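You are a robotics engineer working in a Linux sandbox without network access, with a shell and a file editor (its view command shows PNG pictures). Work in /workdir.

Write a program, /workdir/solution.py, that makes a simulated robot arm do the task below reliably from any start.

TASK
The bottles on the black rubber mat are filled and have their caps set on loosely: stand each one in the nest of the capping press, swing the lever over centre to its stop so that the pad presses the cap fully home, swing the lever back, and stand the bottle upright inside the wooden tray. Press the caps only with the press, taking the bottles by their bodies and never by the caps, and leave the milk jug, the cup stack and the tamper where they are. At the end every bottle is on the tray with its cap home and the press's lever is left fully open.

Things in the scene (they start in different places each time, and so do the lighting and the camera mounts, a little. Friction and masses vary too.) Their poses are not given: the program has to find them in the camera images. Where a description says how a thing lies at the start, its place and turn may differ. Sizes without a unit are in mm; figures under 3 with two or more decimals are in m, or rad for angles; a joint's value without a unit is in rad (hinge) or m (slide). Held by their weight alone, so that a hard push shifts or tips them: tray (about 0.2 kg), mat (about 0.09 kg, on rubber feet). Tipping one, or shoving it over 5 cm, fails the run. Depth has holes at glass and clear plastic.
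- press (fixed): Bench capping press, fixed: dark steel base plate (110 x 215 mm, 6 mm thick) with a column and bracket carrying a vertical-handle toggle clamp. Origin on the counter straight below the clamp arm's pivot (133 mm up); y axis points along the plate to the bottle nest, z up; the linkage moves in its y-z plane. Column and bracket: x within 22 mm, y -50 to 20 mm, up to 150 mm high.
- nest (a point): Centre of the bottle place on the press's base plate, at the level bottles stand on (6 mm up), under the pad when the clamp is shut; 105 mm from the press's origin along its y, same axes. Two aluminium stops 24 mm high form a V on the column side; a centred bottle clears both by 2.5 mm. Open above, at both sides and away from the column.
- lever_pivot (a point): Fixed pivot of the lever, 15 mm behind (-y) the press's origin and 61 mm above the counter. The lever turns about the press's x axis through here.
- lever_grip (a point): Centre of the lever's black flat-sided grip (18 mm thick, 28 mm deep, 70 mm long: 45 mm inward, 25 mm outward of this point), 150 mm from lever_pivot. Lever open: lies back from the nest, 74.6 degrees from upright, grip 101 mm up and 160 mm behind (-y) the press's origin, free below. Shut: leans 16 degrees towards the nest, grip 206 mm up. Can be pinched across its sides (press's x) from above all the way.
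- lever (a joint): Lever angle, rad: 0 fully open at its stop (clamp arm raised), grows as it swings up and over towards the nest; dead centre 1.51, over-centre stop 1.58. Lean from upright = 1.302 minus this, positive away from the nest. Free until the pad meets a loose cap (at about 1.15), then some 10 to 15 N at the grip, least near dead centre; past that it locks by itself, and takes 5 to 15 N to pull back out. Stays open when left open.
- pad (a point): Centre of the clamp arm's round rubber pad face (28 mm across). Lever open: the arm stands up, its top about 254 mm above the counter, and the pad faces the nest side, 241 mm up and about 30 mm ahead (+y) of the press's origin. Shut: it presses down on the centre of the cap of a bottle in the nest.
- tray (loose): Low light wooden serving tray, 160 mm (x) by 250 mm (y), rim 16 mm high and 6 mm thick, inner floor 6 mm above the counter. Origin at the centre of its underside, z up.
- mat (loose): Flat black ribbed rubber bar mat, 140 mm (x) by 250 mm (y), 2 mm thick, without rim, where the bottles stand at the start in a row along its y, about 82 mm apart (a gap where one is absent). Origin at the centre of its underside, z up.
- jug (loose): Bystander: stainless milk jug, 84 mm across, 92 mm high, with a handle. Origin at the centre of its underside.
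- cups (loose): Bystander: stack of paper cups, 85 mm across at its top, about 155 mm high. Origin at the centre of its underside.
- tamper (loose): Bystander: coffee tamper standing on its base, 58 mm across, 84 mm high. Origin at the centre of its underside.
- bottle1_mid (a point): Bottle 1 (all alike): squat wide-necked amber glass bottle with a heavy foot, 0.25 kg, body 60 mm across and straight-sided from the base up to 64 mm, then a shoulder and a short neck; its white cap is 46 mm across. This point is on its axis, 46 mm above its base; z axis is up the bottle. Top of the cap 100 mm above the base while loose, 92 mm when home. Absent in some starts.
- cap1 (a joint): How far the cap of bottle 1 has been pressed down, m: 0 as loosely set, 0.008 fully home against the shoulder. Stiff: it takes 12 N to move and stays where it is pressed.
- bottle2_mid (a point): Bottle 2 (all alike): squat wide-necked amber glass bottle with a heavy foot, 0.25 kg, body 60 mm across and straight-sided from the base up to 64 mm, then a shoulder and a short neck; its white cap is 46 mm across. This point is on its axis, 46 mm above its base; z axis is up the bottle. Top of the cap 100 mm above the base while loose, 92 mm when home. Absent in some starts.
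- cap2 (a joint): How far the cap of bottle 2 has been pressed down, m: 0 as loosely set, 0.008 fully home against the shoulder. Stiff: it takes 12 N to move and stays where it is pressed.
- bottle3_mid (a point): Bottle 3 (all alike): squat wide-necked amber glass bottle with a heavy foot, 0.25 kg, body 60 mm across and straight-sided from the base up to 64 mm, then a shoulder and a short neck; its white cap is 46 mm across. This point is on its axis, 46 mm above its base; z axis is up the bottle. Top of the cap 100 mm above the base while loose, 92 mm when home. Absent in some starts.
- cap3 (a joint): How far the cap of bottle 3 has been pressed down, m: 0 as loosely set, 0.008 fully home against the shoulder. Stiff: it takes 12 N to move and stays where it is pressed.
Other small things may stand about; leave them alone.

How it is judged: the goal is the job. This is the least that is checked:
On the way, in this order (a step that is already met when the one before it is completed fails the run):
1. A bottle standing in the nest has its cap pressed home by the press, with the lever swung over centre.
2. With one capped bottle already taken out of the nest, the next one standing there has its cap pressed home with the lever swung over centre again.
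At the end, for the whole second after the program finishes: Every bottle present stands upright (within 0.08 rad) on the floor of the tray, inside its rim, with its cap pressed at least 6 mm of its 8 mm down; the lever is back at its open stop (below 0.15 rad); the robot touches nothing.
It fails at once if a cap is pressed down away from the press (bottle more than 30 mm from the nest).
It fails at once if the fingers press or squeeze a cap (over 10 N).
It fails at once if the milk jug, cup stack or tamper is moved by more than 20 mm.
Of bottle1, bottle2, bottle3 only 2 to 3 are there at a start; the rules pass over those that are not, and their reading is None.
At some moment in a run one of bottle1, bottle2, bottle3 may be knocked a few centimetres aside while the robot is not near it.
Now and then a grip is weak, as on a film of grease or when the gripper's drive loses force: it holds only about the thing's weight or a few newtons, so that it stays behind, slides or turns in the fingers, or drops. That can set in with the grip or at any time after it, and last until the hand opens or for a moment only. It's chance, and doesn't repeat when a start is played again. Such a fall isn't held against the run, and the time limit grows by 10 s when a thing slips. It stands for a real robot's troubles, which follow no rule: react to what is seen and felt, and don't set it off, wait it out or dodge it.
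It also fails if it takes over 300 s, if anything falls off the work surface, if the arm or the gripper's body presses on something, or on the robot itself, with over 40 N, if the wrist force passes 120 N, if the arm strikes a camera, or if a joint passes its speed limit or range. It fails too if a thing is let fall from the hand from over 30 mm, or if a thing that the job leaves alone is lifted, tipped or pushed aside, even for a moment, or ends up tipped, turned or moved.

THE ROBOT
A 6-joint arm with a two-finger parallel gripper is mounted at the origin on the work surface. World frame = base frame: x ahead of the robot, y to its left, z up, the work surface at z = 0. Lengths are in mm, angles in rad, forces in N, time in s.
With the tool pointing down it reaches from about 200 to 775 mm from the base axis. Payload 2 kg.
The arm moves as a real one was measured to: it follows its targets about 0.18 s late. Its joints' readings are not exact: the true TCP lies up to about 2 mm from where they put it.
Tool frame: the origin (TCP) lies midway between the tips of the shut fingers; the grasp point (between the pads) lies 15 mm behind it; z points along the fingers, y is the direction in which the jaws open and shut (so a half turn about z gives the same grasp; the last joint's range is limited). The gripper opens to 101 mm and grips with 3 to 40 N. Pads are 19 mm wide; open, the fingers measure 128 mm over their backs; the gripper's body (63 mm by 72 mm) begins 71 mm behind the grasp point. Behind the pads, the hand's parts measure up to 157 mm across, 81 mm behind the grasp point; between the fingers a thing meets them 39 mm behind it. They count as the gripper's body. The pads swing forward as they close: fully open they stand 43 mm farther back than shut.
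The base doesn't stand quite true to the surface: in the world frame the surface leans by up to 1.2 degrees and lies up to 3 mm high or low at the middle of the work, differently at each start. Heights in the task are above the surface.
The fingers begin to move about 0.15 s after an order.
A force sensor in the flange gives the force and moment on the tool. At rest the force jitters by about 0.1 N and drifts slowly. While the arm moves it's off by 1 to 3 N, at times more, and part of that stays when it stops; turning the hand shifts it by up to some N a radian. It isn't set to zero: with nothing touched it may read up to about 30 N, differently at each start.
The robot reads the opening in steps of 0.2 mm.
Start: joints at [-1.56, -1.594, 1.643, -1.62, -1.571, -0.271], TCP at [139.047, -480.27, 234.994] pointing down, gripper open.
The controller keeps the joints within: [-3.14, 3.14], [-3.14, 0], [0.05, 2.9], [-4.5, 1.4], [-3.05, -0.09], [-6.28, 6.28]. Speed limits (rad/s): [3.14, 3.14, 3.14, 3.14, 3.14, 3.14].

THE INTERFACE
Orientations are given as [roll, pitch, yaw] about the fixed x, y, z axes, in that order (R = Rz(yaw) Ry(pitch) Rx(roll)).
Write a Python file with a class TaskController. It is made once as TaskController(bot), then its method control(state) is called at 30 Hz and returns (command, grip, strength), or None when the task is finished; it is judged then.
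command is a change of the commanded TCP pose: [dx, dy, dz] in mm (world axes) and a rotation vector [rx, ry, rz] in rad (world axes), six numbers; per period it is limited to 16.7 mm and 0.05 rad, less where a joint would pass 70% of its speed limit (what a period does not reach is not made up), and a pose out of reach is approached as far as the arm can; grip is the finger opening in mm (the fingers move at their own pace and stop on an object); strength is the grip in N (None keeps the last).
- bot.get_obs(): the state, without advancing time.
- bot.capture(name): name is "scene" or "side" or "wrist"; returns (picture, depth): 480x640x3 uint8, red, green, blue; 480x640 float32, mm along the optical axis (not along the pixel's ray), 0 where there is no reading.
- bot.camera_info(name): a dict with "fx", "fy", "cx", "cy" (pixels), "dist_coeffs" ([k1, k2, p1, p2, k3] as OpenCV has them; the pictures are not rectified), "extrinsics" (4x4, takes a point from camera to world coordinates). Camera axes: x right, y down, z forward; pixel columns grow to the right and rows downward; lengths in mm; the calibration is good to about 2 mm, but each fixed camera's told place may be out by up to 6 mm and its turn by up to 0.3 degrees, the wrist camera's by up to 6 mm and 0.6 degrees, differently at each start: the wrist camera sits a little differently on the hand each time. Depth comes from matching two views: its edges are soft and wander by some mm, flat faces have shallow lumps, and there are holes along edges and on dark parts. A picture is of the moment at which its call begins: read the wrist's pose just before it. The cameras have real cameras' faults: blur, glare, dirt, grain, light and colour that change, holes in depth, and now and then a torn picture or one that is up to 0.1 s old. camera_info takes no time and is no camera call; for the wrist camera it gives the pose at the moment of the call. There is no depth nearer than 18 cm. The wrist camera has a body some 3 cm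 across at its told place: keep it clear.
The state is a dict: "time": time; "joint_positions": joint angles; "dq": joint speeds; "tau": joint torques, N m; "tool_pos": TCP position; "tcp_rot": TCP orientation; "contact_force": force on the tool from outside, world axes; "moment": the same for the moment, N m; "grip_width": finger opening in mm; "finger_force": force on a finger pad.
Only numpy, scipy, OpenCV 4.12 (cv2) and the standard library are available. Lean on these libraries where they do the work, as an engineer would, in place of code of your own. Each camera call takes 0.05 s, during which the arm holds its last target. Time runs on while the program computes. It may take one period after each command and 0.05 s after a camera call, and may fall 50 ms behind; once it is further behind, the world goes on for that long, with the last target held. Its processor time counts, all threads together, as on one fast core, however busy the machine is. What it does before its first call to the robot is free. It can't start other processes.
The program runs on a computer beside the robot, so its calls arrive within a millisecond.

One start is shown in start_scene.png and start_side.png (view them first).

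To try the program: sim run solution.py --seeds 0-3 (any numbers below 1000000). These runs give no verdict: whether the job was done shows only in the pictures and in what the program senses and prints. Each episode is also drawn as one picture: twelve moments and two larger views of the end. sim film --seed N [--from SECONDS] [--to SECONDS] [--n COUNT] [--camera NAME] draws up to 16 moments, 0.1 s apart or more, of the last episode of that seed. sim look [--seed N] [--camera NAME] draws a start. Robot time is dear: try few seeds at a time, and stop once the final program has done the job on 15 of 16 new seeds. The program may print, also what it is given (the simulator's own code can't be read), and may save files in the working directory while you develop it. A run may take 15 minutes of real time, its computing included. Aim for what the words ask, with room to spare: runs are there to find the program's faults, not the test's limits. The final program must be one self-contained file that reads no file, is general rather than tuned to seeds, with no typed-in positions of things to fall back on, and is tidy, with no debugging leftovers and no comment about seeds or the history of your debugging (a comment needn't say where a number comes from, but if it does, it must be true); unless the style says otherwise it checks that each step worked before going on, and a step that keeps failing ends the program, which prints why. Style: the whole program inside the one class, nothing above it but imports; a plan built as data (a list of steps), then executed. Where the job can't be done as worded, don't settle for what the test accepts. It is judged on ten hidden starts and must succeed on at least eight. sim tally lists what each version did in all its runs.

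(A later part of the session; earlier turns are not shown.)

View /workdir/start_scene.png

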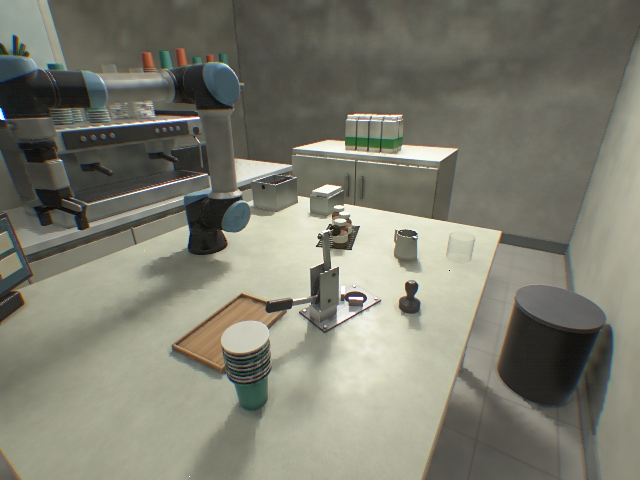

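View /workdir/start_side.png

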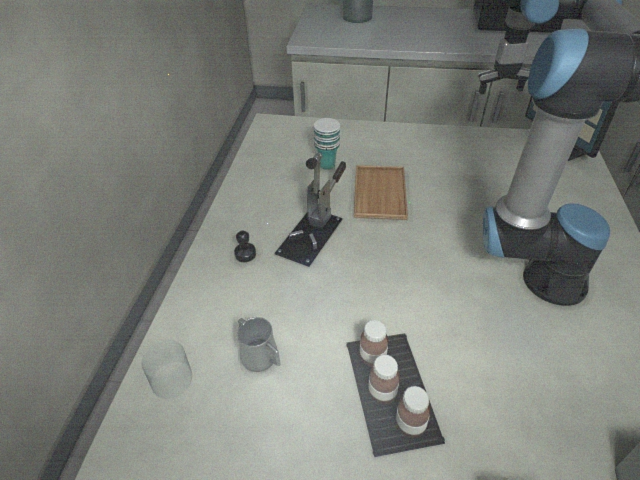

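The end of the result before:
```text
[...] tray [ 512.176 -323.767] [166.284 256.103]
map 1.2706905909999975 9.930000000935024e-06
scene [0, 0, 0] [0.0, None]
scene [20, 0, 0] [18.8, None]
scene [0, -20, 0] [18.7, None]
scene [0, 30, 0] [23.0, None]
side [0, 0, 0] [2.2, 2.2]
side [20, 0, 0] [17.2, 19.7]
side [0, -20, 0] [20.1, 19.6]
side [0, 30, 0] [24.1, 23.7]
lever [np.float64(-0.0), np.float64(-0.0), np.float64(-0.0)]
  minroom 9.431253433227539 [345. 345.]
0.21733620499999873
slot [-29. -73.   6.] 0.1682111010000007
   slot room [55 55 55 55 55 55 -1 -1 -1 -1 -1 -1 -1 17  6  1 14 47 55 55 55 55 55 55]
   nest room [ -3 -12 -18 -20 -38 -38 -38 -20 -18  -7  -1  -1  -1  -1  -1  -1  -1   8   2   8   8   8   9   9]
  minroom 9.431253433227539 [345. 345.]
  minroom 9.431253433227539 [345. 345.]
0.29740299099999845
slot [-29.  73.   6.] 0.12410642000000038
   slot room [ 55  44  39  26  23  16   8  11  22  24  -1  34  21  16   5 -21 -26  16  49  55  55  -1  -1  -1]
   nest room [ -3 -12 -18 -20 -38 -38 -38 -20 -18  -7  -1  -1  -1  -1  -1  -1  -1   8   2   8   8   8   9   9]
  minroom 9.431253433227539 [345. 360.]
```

```bash
cd /workdir; cat > wrap.txt <<'E'

import pickle, os
Base = TaskController
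class TaskController(Base):
    def __init__(s, bot):
        s.log=[]; s.caplog=[]; s.trace=[]; s.shots=[]; s.tag=''
        cap=bot.capture
        class B:
            get_obs=staticmethod(bot.get_obs); camera_info=staticmethod(bot.camera_info)
            def capture(_,n):
                st=bot.get_obs(); ci=bot.camera_info(n); im,d=cap(n)
                s.shots.append(dict(n=n,st=st,ci=ci,im=im,d=d if s.tag!='carry' else None,tag=s.tag)); return im,d
        Base.__init__(s,B())
        np.set_printoptions(precision=2,suppress=True,linewidth=170)
    def control(s,st):
        s.trace.append(np.r_[st['time'],st['tool_pos'],s.target[:3,3],st['contact_force'],st['grip_width'],st['finger_force'],s.opening])
        try: r=Base.control(s,st)
        except Exception:
            import traceback; traceback.print_exc(); r=None
        if r is None:
            k=0
            while os.path.exists(f'd/r{k}.pkl'):k+=1
            pickle.dump(dict(shots=s.shots,trace=np.array(s.trace),log=np.array(s.log),counter=s.counter,press=s.press,tray=s.tray,fix=s.camera_fix,scale=s.depth_scale),open(f'd/r{k}.pkl','wb')); print('saved',k)
            if s.tray is not None: print('tray-local',[s.apply(np.linalg.inv(s.tray),b.top).round(1) for b in s.bottles])
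        return r
    def calibrate(s,v):
        try: Base.calibrate(s,v)
        finally:
            if hasattr(s,'callog'): print('   cal',s.callog[0][:3],s.callog[0][3:7]*1000,[(a,float(b)) for a,b in s.callog[1]])
            print('   press',s.press[:2,3],round(s.heading_of(s.press),2))
    def sight(s,b):
        s.caplog=[]; p=b.top; r=yield from Base.sight(s,b)
        print(f"   {s.state['time']:.1f} sight",r,'moved',b.top-p,'press-local',s.apply(np.linalg.inv(s.press),b.top),'axis',b.axis[:2],np.array(s.caplog[:1]).ravel()); return r
    def lower(s,**k):
        yield from Base.lower(s,**k); print('   lowered: base z',round(s.pad_centre()[2]-s.GRIP_HEIGHT,1))
    def find_lever(s,v):
        a=Base.find_lever(s,v); print('   lever seen',round(a,2),'believed',round(s.lever.angle,2),'play',s.lever.play); return a
    def seat(s,*a):
        r=yield from Base.seat(s,*a); print('   seat',r,round(s.lever.angle,3),s.lever.play); return r
    def carry(s,b,r):
        s.tag='carry'
        try: yield from Base.carry(s,b,r)
        finally: s.tag=''
E
cat > wrap0.txt <<'E'
    def hold_guard(s):
        g=Base.hold_guard(s); n=[0]
        def f(now=False):
            if n[0]%10==0: s.bot.capture('wrist')
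            n[0]+=1
            return g(now)
        return f
E
cat solution.py wrap.txt wrap0.txt > dev.py; time sim run dev.py --seeds 0
```

```text
seed 0: stopped at 59.03 s: the program stopped with an error, or used up its computing time (59.03 s, 2.19 s of it while the program computed)
  peaks (forces smoothed over 0.04 s; joint_speed as a share of its limit): {'wrist_N': 26.93, 'joint_speed': 0.51}
  printed:
    Traceback (most recent call last):
      File "/workdir/dev.py", line 1102, in control
        pickle.dump(dict(shots=s.shots,trace=np.array(s.trace),log=np.array(s.log),counter=s.counter,press=s.press,tray=s.tray,fix=s.camera_fix,scale=s.depth_scale),open(f'd/r{k}.pkl','wb')); print('saved',k)
        ~~~~~~~~~~~^^^^^^^^^^^^^^^^^^^^^^^^^^^^^^^^^^^^^^^^^^^^^^^^^^^^^^^^^^^^^^^^^^^^^^^^^^^^^^^^^^^^^^^^^^^^^^^^^^^^^^^^^^^^^^^^^^^^^^^^^^^^^^^^^^^^^^^^^^^^^^^^^^^^^^^^^^^^^^^^^^^^^^^^^^^
    OSError: [Errno 27] File too large
      6.2 s  survey the counter: done
       cal [-1.99 -2.3   2.85] [ 4.73  6.1   8.32 -0.51] [(8, 0.35), (39, 0.24), (32, 0.57), (28, 0.18), (48, 0.48), (43, 0.68), (48, 0.32)]
       press [690.39 -38.42] -0.11
     13.5 s  locate the press: done
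     16.3 s  locate the tray: done
     18.2 s  locate the bottles: done
       20.9 sight True moved [ 0.86  0.75 -1.22] press-local [-178.16 -110.35  100.63] axis [0. 0.] [22.3   1.03  0.17  0.01]
       lowered: base z 4.6
       32.3 sight True moved [-0.19  0.03 -5.03] press-local [ -0.2  106.51 103.97] axis [0. 0.] [22.23  1.05  0.2   0.01]
     32.3 s  stand bottle 1 in the nest: done
       seat True 1.672 [ 0.9 -1.3]
     43.7 s  shut the lever on bottle 1: done
       seat True -0.01 [ 0.8  -0.59]
       lever seen -0.0 believed -0.01 play [ 0.8  -0.59]
     50.6 s  open the lever from bottle 1: done
       53.7 sight True moved [-0.08 -1.9   0.74] press-local [ -0.07 104.61  96.71] axis [0. 0.] [22.23  1.05  0.19  0.01]
     55.9 s  stand bottle 1 in the tray: failed, the bottle is not seen standing anywhere near
     55.9 s  stand bottle 1 in the nest: done
     55.9 s  shut the lever on bottle 1: done
     55.9 s  open the lever from bottle 1: done
     56.9 s  stand bottle 1 in the tray: failed, the bottle is not seen standing anywhere near
     56.9 s  stand bottle 1 in the nest: done
     56.9 s  shut the lever on bottle 1: done
     56.9 s  open the lever from bottle 1: done
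     58.0 s  stand bottle 1 in the tray: failed, the bottle is not seen standing anywhere near
     58.0 s  stand bottle 1 in the nest: done
     58.0 s  shut the lever on bottle 1: done
     58.0 s  open the lever from bottle 1: done
     59.0 s  stand bottle 1 in the tray: failed, the bottle is not seen standing anywhere near
    Giving up: could not stand bottle 1 in the tray (the bottle is not seen standing anywhere near).
seed 0 drawn, picture: /workdir/pics/film_7_0.png
1 run

real	2m58.119s
user	0m0.049s
sys	0m0.020s
```

View /workdir/pics/film_7_0.png

```bash
cd /workdir; ls -la d; df -h . | tail -1; sim film --seed 0 --from 53 --to 59 --n 4 --camera wrist
```

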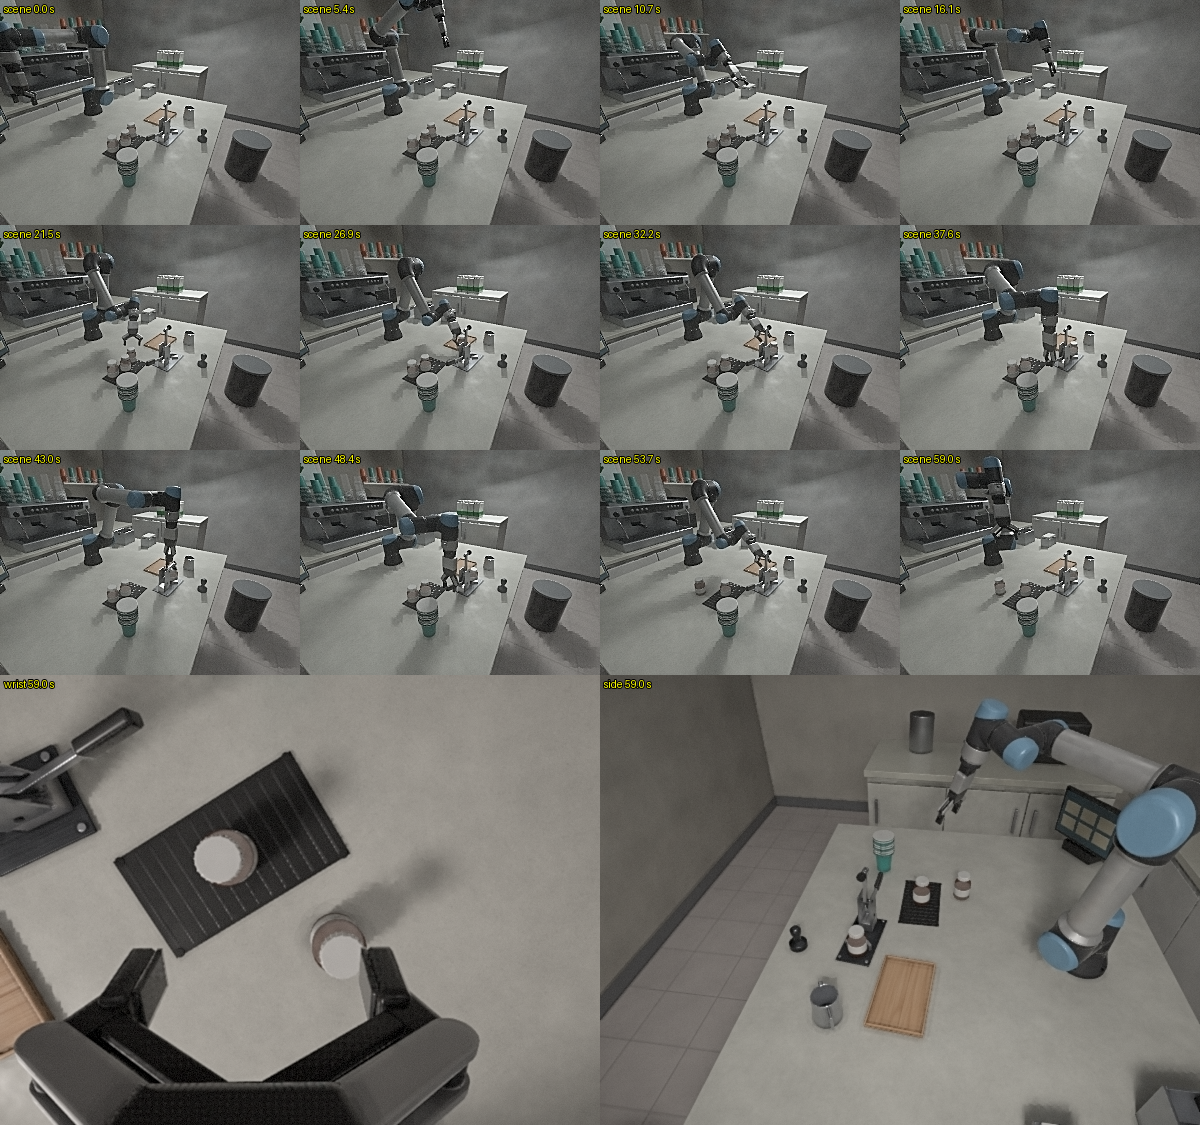

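```text
total 202112
drwxr-xr-x 2 agent agent     4096 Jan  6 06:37 .
drwxr-xr-x 4 agent agent     4096 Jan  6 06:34 ..
-rw-r--r-- 1 agent agent 45177622 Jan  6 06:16 0.pkl
-rw-r--r-- 1 agent agent 23664619 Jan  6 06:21 1.pkl
-rw-r--r-- 1 agent agent 23664619 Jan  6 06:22 2.pkl
-rw-r--r-- 1 agent agent 23664619 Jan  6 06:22 3.pkl
-rw-r--r-- 1 agent agent 23664619 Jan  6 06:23 4.pkl
-rw-r--r-- 1 agent agent 67108864 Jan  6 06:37 r0.pkl
/dev/vda        252G  2.0G   80G   3% /
picture: /workdir/pics/part_0_0.png
```

```bash
cd /workdir; rm d/r0.pkl; sim film --seed 0 --from 23 --to 30 --n 4 --camera wrist; cp $(ls -t pics/part* | head -1) m1.png;  sim film --seed 0 --from 39 --to 44 --n 4 --camera scene; cp $(ls -t pics/part* | head -1) m2.png
```

View /workdir/m1.png

View /workdir/m2.png

```text
picture: /workdir/pics/part_1_0.png
picture: /workdir/pics/part_2_0.png
```

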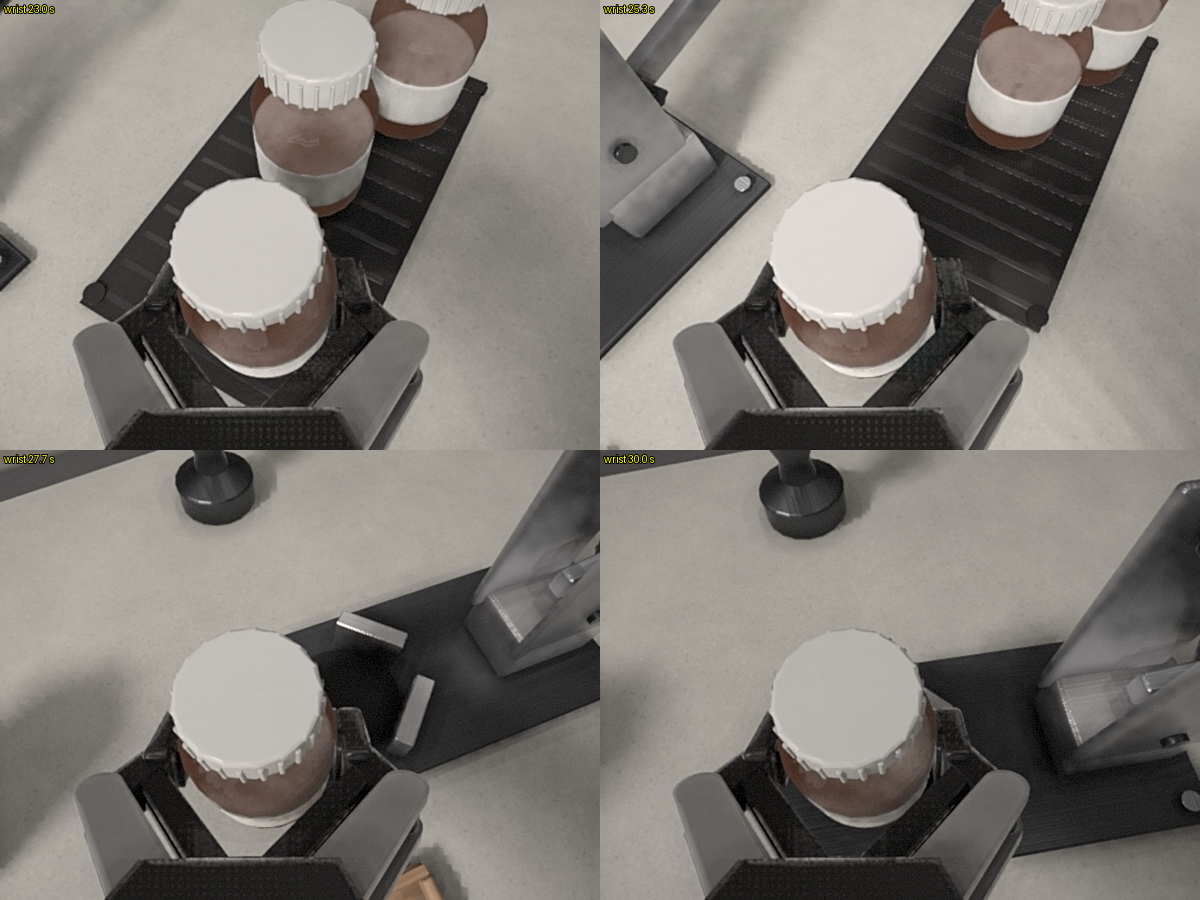

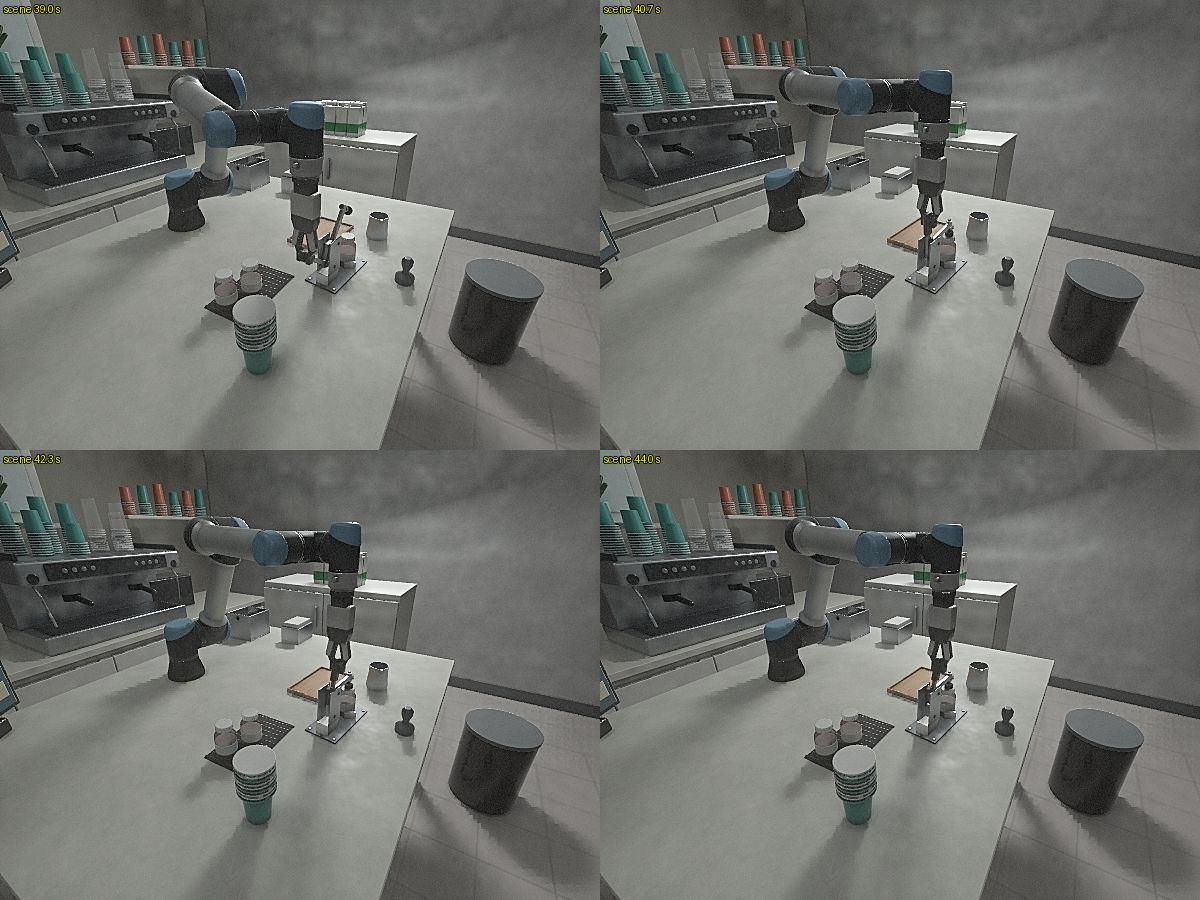

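```bash
cd /workdir; python3 - <<'E'
from ed import Ed
e=Ed()
e.fn("hold_guard",'''
    def hold_guard(self):
        """A check that tells when the held bottle has moved in the fingers.

        Besides the fingers' width it watches, a few times a second, the cap's near edge in the wrist picture.
        """
        view = self.capture("wrist")
        hand = self.commanded_pose()
        ahead = hand[:3, 2] * [1, 1, 0] / np.sin(self.GRIP_TILT)
        edge = self.pad_centre() - self.CAP_RADIUS * ahead + [0, 0, self.CAP_HOME - self.GRIP_HEIGHT - 5]
        u, v = self.project(view, edge[None])[0].astype(int)
        pattern, calls = view.grey[v - 35:v + 30, u - 55:u + 55], itertools.count(1)

        def shifted():
            grey = cv2.cvtColor(self.bot.capture("wrist")[0], cv2.COLOR_RGB2GRAY).astype(np.float32)
            match = cv2.matchTemplate(grey[v - 55:v + 50, u - 75:u + 75], pattern, cv2.TM_CCOEFF_NORMED)
            _, score, _, place = cv2.minMaxLoc(match)
            self.holdlog.append((self.state["time"], score, place[0] - 20, place[1] - 20))
            return score < 0.5 or np.hypot(place[0] - 20, place[1] - 20) > 5

        def slipped(now=False):
            if self.state["grip_width"] < 2 * self.BOTTLE_RADIUS - 4:
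                return True
            return (now or next(calls) % 7 == 0) and shifted() and shifted()    # one picture may be torn
        return slipped
''')
e.fn("search",'''
    def search(self, bottle):
        """Looks from above for a bottle, at and then around the place where it was last known."""
        centre = bottle.top
        for dx, dy in ((0, 0), (-110, 0), (110, 0), (0, -130), (0, 130)):
            view = yield from self.look_over(centre + [dx, dy, 0])
            if any(seen is bottle for seen in self.update_bottles(view)):
                if self.to_tray(bottle.top) < 60:
                    self.update_tray((yield from self.look_over(self.tray[:3, 3])))
                return
        raise self.Failed("the bottle is not seen standing anywhere near")
''')
e.fn("look_over",'''
    def look_over(self, spot):
        return (yield from self.look_at(spot, self.bearing(spot), 0.3, 460))
''')
e.rep("""optimize.linear_sum_assignment(np.minimum(gaps, 120))):
            if gaps[row, column] < 120:""","""optimize.linear_sum_assignment(np.sqrt(gaps))):
            if gaps[row, column] < 300:""")
e.fn("locate_tray",'''
    def locate_tray(self):
        self.tray = None
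        rough, _ = self.find_tray(self.views[2:])
        self.views.append((yield from self.look_over(rough[:3, 3])))
        self.require(self.update_tray(self.views[-1]), "nothing of the tray's size is in sight")
''')
e.rep('''    def update_bottles(self, view):''','''    def update_tray(self, view):
        """Takes the tray's pose from a view that shows all of it. Returns whether this one does."""
        pose, size = self.find_tray([view])
        whole = np.abs(size - self.TRAY_SIZE - 5).max() < 12
        self.traylog = (pose[:2, 3], size)
        if whole:
            self.tray = pose
        return whole

    def update_bottles(self, view):''')
e.rep("""        slab = ndimage.binary_closing((height > 4) & (height < self.TRAY_RIM + 6))
""","""        slab = ndimage.binary_closing((height > 4) & (height < self.TRAY_RIM + 6))
        if self.tray is not None:   # bottles may hide its floor by now
            grid = self.cell_centre(np.moveaxis(np.indices(shape), 0, -1), 3)
            slab |= (self.to_tray(grid) == 0) & ((height > 4) | (count == 0))
""")
e.rep("""        yield from self.look_over(self.apply(self.tray, [0, 0, self.CAP_HOME]))
        for bottle in self.bottles:
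            if not self.in_tray(bottle):
                yield from self.put_in_tray(bottle)
""","""        view = yield from self.look_over(self.tray[:3, 3])
        self.update_tray(view)
        seen = self.update_bottles(view)
        for bottle in self.bottles:
            if not any(other is bottle for other in seen):
                yield from self.search(bottle)
            if not self.in_tray(bottle):
                yield from self.put_in_tray(bottle)
""")
e.rep("""        self.current.top = self.current.top - [0, 0, self.CAP_LOOSE - self.CAP_HOME]
""","""        self.current.loose_top = self.current.top[2]
        self.current.top = self.current.top - [0, 0, self.CAP_LOOSE - self.CAP_HOME]
""")
e.rep("bottle.top[2] > self.PLATE_TOP + self.CAP_HOME + 3:","bottle.top[2] > bottle.loose_top - 5:")
e.rep("""        self.bottles = [SimpleNamespace(top=cap.top, axis=cap.axis, capped=False, watched=True) for cap in caps]
""","""        self.bottles = [SimpleNamespace(top=cap.top, axis=cap.axis, capped=False, loose_top=None, watched=True)
                        for cap in caps]
""")
e.rep("        hand = self.commanded_pose()\n        ahead = hand[:3, 2]","        ahead = self.commanded_pose()[:3, 2]")
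e.save()
s=open('wrap.txt').read()
s=s.replace("s.log=[];","s.log=[]; s.holdlog=[];")
s=s.replace("im=im,d=d if s.tag!='carry' else None,tag=s.tag)); return im,d","im=im,d=d if s.tag!='carry' else None,tag=s.tag)); return im,d")
s=s.replace("            k=0\n","""            for x in s.shots:
                x['im']=cv2.imencode('.jpg',x['im'],[1,80 if x['d'] is None else 92])[1]
                if x['d'] is not None: x['d']=cv2.imencode('.png',np.clip(x['d']*8,0,20000).astype(np.uint16))[1]
            while sum(len(x['im'])+(0 if x['d'] is None else len(x['d'])) for x in s.shots)>6e7: s.shots.pop(12)
            k=0
""").replace("log=np.array(s.log),","log=np.array(s.log),hold=np.array(s.holdlog),")
s=s.replace("        s.tag='carry'\n","        s.tag='carry'; n=len(s.holdlog)\n").replace("        finally: s.tag=''","""        finally:
            s.tag=''; h=np.array(s.holdlog[n:]).reshape(-1,4)
            if len(h): print('   hold minscore',h[:,1].min().round(2),'maxshift',abs(h[:,2:]).max(0),'w',round(s.state['grip_width'],1),'ff',round(s.state['finger_force'],1))
    def update_tray(s,v):
        r=Base.update_tray(s,v); print('   tray',r,*s.traylog); return r""")
open('wrap.txt','w').write(s)
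E
cat solution.py wrap.txt > dev.py; time sim run dev.py --seeds 0-1
```

```text
seed 0: ran (193.91 s, 3.31 s of it while the program computed)
  peaks (forces smoothed over 0.04 s; joint_speed as a share of its limit): {'wrist_N': 27.11, 'joint_speed': 0.51}
  printed:
      6.2 s  survey the counter: done
       cal [-2.19 -2.36  2.68] [ 4.62  6.39  8.47 -0.61] [(8, 0.37), (39, 0.27), (32, 0.54), (28, 0.22), (48, 0.53), (43, 0.47), (48, 0.31)]
       press [690.36 -38.48] -0.11
     13.2 s  locate the press: done
       tray True [538.12 206.42] [168.43 259.29]
     16.1 s  locate the tray: done
     18.0 s  locate the bottles: done
       20.5 sight True moved [ 1.12  0.32 -1.22] press-local [-177.8  -110.46  100.62] axis [0. 0.] [22.4   1.04  0.2   0.  ]
       hold minscore 0.87 maxshift [1. 1.] w 59.0 ff 37.4
       lowered: base z 4.6
       32.3 sight True moved [-0.3   0.6  -5.02] press-local [ -0.37 107.07 103.98] axis [0. 0.] [22.28  1.04  0.19  0.01]
     32.3 s  stand bottle 1 in the nest: done
       seat True 1.674 [ 0.93 -1.25]
     43.8 s  shut the lever on bottle 1: done
       seat True -0.01 [ 0.85 -0.52]
       lever seen -0.0 believed -0.01 play [ 0.85 -0.52]
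     50.8 s  open the lever from bottle 1: done
       53.7 sight True moved [-0.25 -2.63  0.71] press-local [ -0.33 104.43  96.69] axis [0. 0.] [22.32  1.05  0.17  0.01]
     56.2 s  a bottle is found 120 mm from its place
       58.8 sight True moved [ 0.22 -0.14  0.01] press-local [ -0.09 104.31  96.7 ] axis [0. 0.] [22.17  1.04  0.18  0.01]
       hold minscore 0.92 maxshift [1. 1.] w 58.9 ff 40.0
       lowered: base z 4.9
       69.1 sight True moved [ -0.52   0.39 -11.14] press-local [-152.61  300.93   96.86] axis [0. 0.] [22.15  1.03  0.2   0.  ]
     69.1 s  stand bottle 1 in the tray: done
       71.6 sight True moved [ 1.9   0.04 -1.85] press-local [-145.51 -193.56  100.03] axis [0. 0.] [22.24  1.04  0.19  0.01]
       hold minscore 0.8 maxshift [1. 2.] w 59.0 ff 38.5
       lowered: base z 4.4
       83.9 sight True moved [-0.4   0.25 -5.07] press-local [ -0.43 106.7  103.93] axis [0. 0.] [22.21  1.04  0.17  0.  ]
     83.9 s  stand bottle 2 in the nest: done
       seat True 1.674 [ 0.97 -1.17]
     95.4 s  shut the lever on bottle 2: done
       seat True -0.01 [ 0.87 -0.33]
       lever seen -0.0 believed -0.01 play [ 0.87 -0.33]
    102.3 s  open the lever from bottle 2: done
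       105.3 sight True moved [-0.49 -1.84  0.76] press-local [ -0.71 104.82  96.69] axis [0. 0.] [22.05  1.04  0.18  0.01]
       lowered: base z 4.9
       hold minscore 0.89 maxshift [ 2. 10.] w 58.9 ff 40.3
       114.8 sight True moved [-0.84  7.76 -5.67] press-local [-11.38 188.98  94.  ] axis [0.02 0.1 ] [21.87  1.04  0.2   0.1 ]
    114.8 s  stand bottle 2 in the tray: failed, the bottle slipped or met something
    114.8 s  stand bottle 2 in the nest: done
    114.8 s  shut the lever on bottle 2: done
    114.8 s  open the lever from bottle 2: done
       115.9 sight True moved [-0.14 -0.13 -0.18] press-local [-11.5  188.84  93.82] axis [0.03 0.1 ] [21.96  1.04  0.21  0.11]
       lowered: base z 17.2
       hold minscore 0.61 maxshift [9. 3.] w 60.0 ff 39.0
       124.8 sight True moved [-38.99 -19.43  -5.83] press-local [-138.15  182.37  101.92] axis [-0.22  0.01] [22.17  1.06  0.23  0.02]
    124.8 s  stand bottle 2 in the tray: failed, the bottle slipped or met something
    124.8 s  stand bottle 2 in the nest: done
    124.8 s  shut the lever on bottle 2: done
    124.8 s  open the lever from bottle 2: done
       125.9 sight True moved [-0.38 -0.04  0.03] press-local [-138.52  182.28  101.95] axis [-0.21  0.02] [22.24  1.04  0.22  0.01]
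       hold minscore 0.99 maxshift [1. 2.] w 63.2 ff 36.6
       lowered: base z 11.2
       133.6 sight True moved [  4.42  -0.76 -10.18] press-local [-173.87  226.32   97.82] axis [0. 0.] [22.29  1.04  0.18  0.  ]
    133.6 s  stand bottle 2 in the tray: done
       136.1 sight True moved [-1.82 -0.04 -0.09] press-local [-285.76 -264.87   99.54] axis [0. 0.] [22.25  1.04  0.21  0.01]
       hold minscore 0.79 maxshift [1. 1.] w 59.0 ff 38.0
       lowered: base z 5.1
       149.2 sight True moved [-0.47  0.39 -4.98] press-local [ -0.51 106.84 104.02] axis [0. 0.] [22.09  1.05  0.19  0.01]
    149.2 s  stand bottle 3 in the nest: done
       seat True 1.674 [ 0.99 -1.16]
    160.7 s  shut the lever on bottle 3: done
       seat True -0.01 [ 0.86 -0.5 ]
       lever seen -0.0 believed -0.01 play [ 0.86 -0.5 ]
    167.7 s  open the lever from bottle 3: done
       170.7 sight True moved [ 0.05 -1.62  0.79] press-local [ -0.28 105.24  96.81] axis [0. 0.] [22.49  1.05  0.18  0.01]
       lowered: base z 5.2
       hold minscore 0.86 maxshift [4. 6.] w 58.9 ff 40.3
       179.8 sight True moved [-1.34 12.83 -5.14] press-local [-23.25 178.14  94.59] axis [0.01 0.15] [22.01  1.05  0.19  0.16]
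    179.8 s  stand bottle 3 in the tray: failed, the bottle slipped or met something
    179.8 s  stand bottle 3 in the nest: done
    179.8 s  shut the lever on bottle 3: done
    179.8 s  open the lever from bottle 3: done
       181.1 sight True moved [ 0.13 -0.27  0.15] press-local [-23.09 177.89  94.75] axis [0.03 0.15] [21.82  1.04  0.19  0.16]
       hold minscore 0.64 maxshift [7. 2.] w 61.0 ff 36.4
       lowered: base z 9.6
       190.6 sight True moved [ -0.52  -4.29 -10.04] press-local [-204.7   148.25   97.96] axis [0. 0.] [22.29  1.04  0.19  0.01]
    190.6 s  stand bottle 3 in the tray: done
       tray True [539.03 207.04] [168.1  259.98]
    192.2 s  inspect the tray: done
    All 3 bottles are capped and stand in the tray.
    saved 1
    tray-local [array([29.7, 76.9, 98.1]), array([-25.5, -72.7,  97.7]), array([-3. ,  1. , 97.9])]
seed 1: ran (148.64 s, 3.73 s of it while the program computed)
  peaks (forces smoothed over 0.04 s; joint_speed as a share of its limit): {'wrist_N': 27.18, 'joint_speed': 0.51}
  printed:
      6.2 s  survey the counter: done
       cal [ 4.71 -1.26  0.89] [ 4.69  0.5   5.85 -1.96] [(8, 0.51), (47, 0.27), (48, 0.35), (48, 0.17), (48, 0.54), (38, 0.42), (48, 0.62)]
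       press [565.35  60.38] 0.06
     13.2 s  locate the press: done
       tray True [336.  379.5] [165. 258.]
     16.3 s  locate the tray: done
     18.8 s  locate the bottles: done
       21.4 sight True moved [ 0.9   0.77 -1.04] press-local [-130.08 -221.64  100.79] axis [0. 0.] [21.86  1.05  0.28  0.01]
       lowered: base z 1.2
       hold minscore 0.92 maxshift [9. 3.] w 59.0 ff 38.0
       29.4 sight True moved [-0.02  7.48 -1.57] press-local [-128.2  -190.1   100.89] axis [0. 0.] [22.4   1.04  0.21  0.  ]
     29.4 s  stand bottle 1 in the nest: failed, the bottle slipped or met something
       30.9 sight True moved [-0.18  0.06 -0.44] press-local [-128.38 -190.03  100.46] axis [0. 0.] [21.48  1.09  0.17  0.02]
       lowered: base z 4.4
       hold minscore 0.91 maxshift [7. 4.] w 58.9 ff 37.8
       42.7 sight True moved [-11.28   6.94  -7.05] press-local [-81.9  168.67 100.49] axis [-0.11  0.04] [22.3   1.04  0.21  0.12]
     42.7 s  stand bottle 1 in the nest: failed, the bottle slipped or met something
       43.8 sight True moved [0.74 0.18 0.15] press-local [-81.16 168.8  100.64] axis [-0.11  0.05] [22.41  1.03  0.2   0.12]
       hold minscore 0.96 maxshift [1. 0.] w 59.0 ff 39.2
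       lowered: base z 7.1
       52.6 sight True moved [ 1.66 -0.16 -5.32] press-local [  1.65 106.24 103.68] axis [0. 0.] [22.32  1.04  0.21  0.01]
     52.6 s  stand bottle 1 in the nest: done
       seat True 1.676 [ 1.01 -1.65]
     64.3 s  shut the lever on bottle 1: done
       seat True -0.008 [ 0.78 -0.33]
       lever seen -0.0 believed -0.01 play [ 0.78 -0.33]
     71.2 s  open the lever from bottle 1: done
     73.2 s  a bottle is found 68 mm from its place
       76.0 sight True moved [ 0.14 -2.04  0.92] press-local [  1.66 104.19  96.6 ] axis [0. 0.] [22.17  1.04  0.18  0.  ]
       lowered: base z -1.1
       hold minscore 0.92 maxshift [5. 2.] w 58.9 ff 39.7
       85.3 sight True moved [-7.26  7.95 -9.89] press-local [-27.85 185.36  90.52] axis [0. 0.] [22.17  1.04  0.21  0.01]
     85.3 s  stand bottle 1 in the tray: failed, the bottle slipped or met something
     85.3 s  stand bottle 1 in the nest: done
     85.3 s  shut the lever on bottle 1: done
     85.3 s  open the lever from bottle 1: done
       89.9 sight True moved [ 0.51 -0.99  2.67] press-local [-27.4  184.34  93.19] axis [0. 0.] [22.52  1.05  0.23  0.01]
       lowered: base z 1.3
       hold minscore 0.93 maxshift [8. 3.] w 59.0 ff 37.9
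       99.0 sight True moved [-5.48  5.41 -8.89] press-local [-57.02 218.27  93.18] axis [0. 0.] [22.37  1.04  0.2   0.01]
     99.0 s  stand bottle 1 in the tray: failed, the bottle slipped or met something
     99.0 s  stand bottle 1 in the nest: done
     99.0 s  shut the lever on bottle 1: done
     99.0 s  open the lever from bottle 1: done
       100.1 sight True moved [ 0.   -0.12 -0.03] press-local [-57.02 218.15  93.15] axis [0. 0.] [22.39  1.05  0.22  0.01]
       hold minscore 0.93 maxshift [2. 2.] w 59.0 ff 37.5
       lowered: base z 6.8
       110.1 sight True moved [ 0.17 -0.88 -9.48] press-local [-233.18  406.63   98.52] axis [0. 0.] [22.27  1.04  0.25  0.01]
    110.1 s  stand bottle 1 in the tray: done
       113.5 sight True moved [ 0.65  0.46 -1.25] press-local [-180.13 -245.32  100.56] axis [0. 0.] [22.26  1.03  0.2   0.01]
       lowered: base z 2.5
       hold minscore 0.89 maxshift [12.  5.] w 59.0 ff 37.6
       122.1 sight True moved [-1.36 16.14 -2.02] press-local [-174.87 -140.49  100.42] axis [0. 0.] [22.2   1.04  0.2   0.07]
    122.1 s  stand bottle 2 in the nest: failed, the bottle slipped or met something
       126.5 sight True moved [-0.9  -0.87  1.29] press-local [-175.82 -141.31  101.71] axis [0. 0.] [22.25  1.02  0.2   0.07]
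       lowered: base z -3.3
       hold minscore 0.97 maxshift [9. 1.] w 59.5 ff 17.1
       133.9 sight True moved [-6.05  1.1  -0.94] press-local [-181.84 -139.86  101.6 ] axis [0. 0.] [22.29  1.04  0.19  0.06]
    133.9 s  stand bottle 2 in the nest: failed, the bottle slipped or met something
       135.1 sight True moved [0.18 0.09 0.08] press-local [-181.66 -139.79  101.68] axis [0. 0.] [22.23  1.04  0.19  0.07]
       lowered: base z 4.2
       hold minscore 0.94 maxshift [9. 0.] w 59.4 ff 26.3
       146.7 sight True moved [-7.55  2.83 -6.72] press-local [-86.89 163.8  101.2 ] axis [-0.1   0.03] [22.09  1.06  0.21  0.1 ]
    146.7 s  stand bottle 2 in the nest: failed, the bottle slipped or met something
    146.7 s  stand bottle 2 in the nest: failed, there is no clear way for the arm
    Giving up: could not stand bottle 2 in the nest (there is no clear way for the arm).
    saved 0
    tray-local [array([-132.4,  161.1,  101.2]), array([-106.2,  714.4,  101.6]), array([ 28.8, -72.1,  98.5])]
seed 0 drawn, picture: /workdir/pics/film_9_0.png
seed 1 drawn, picture: /workdir/pics/film_9_1.png
2 run

real	9m35.832s
user	0m0.058s
sys	0m0.020s
```

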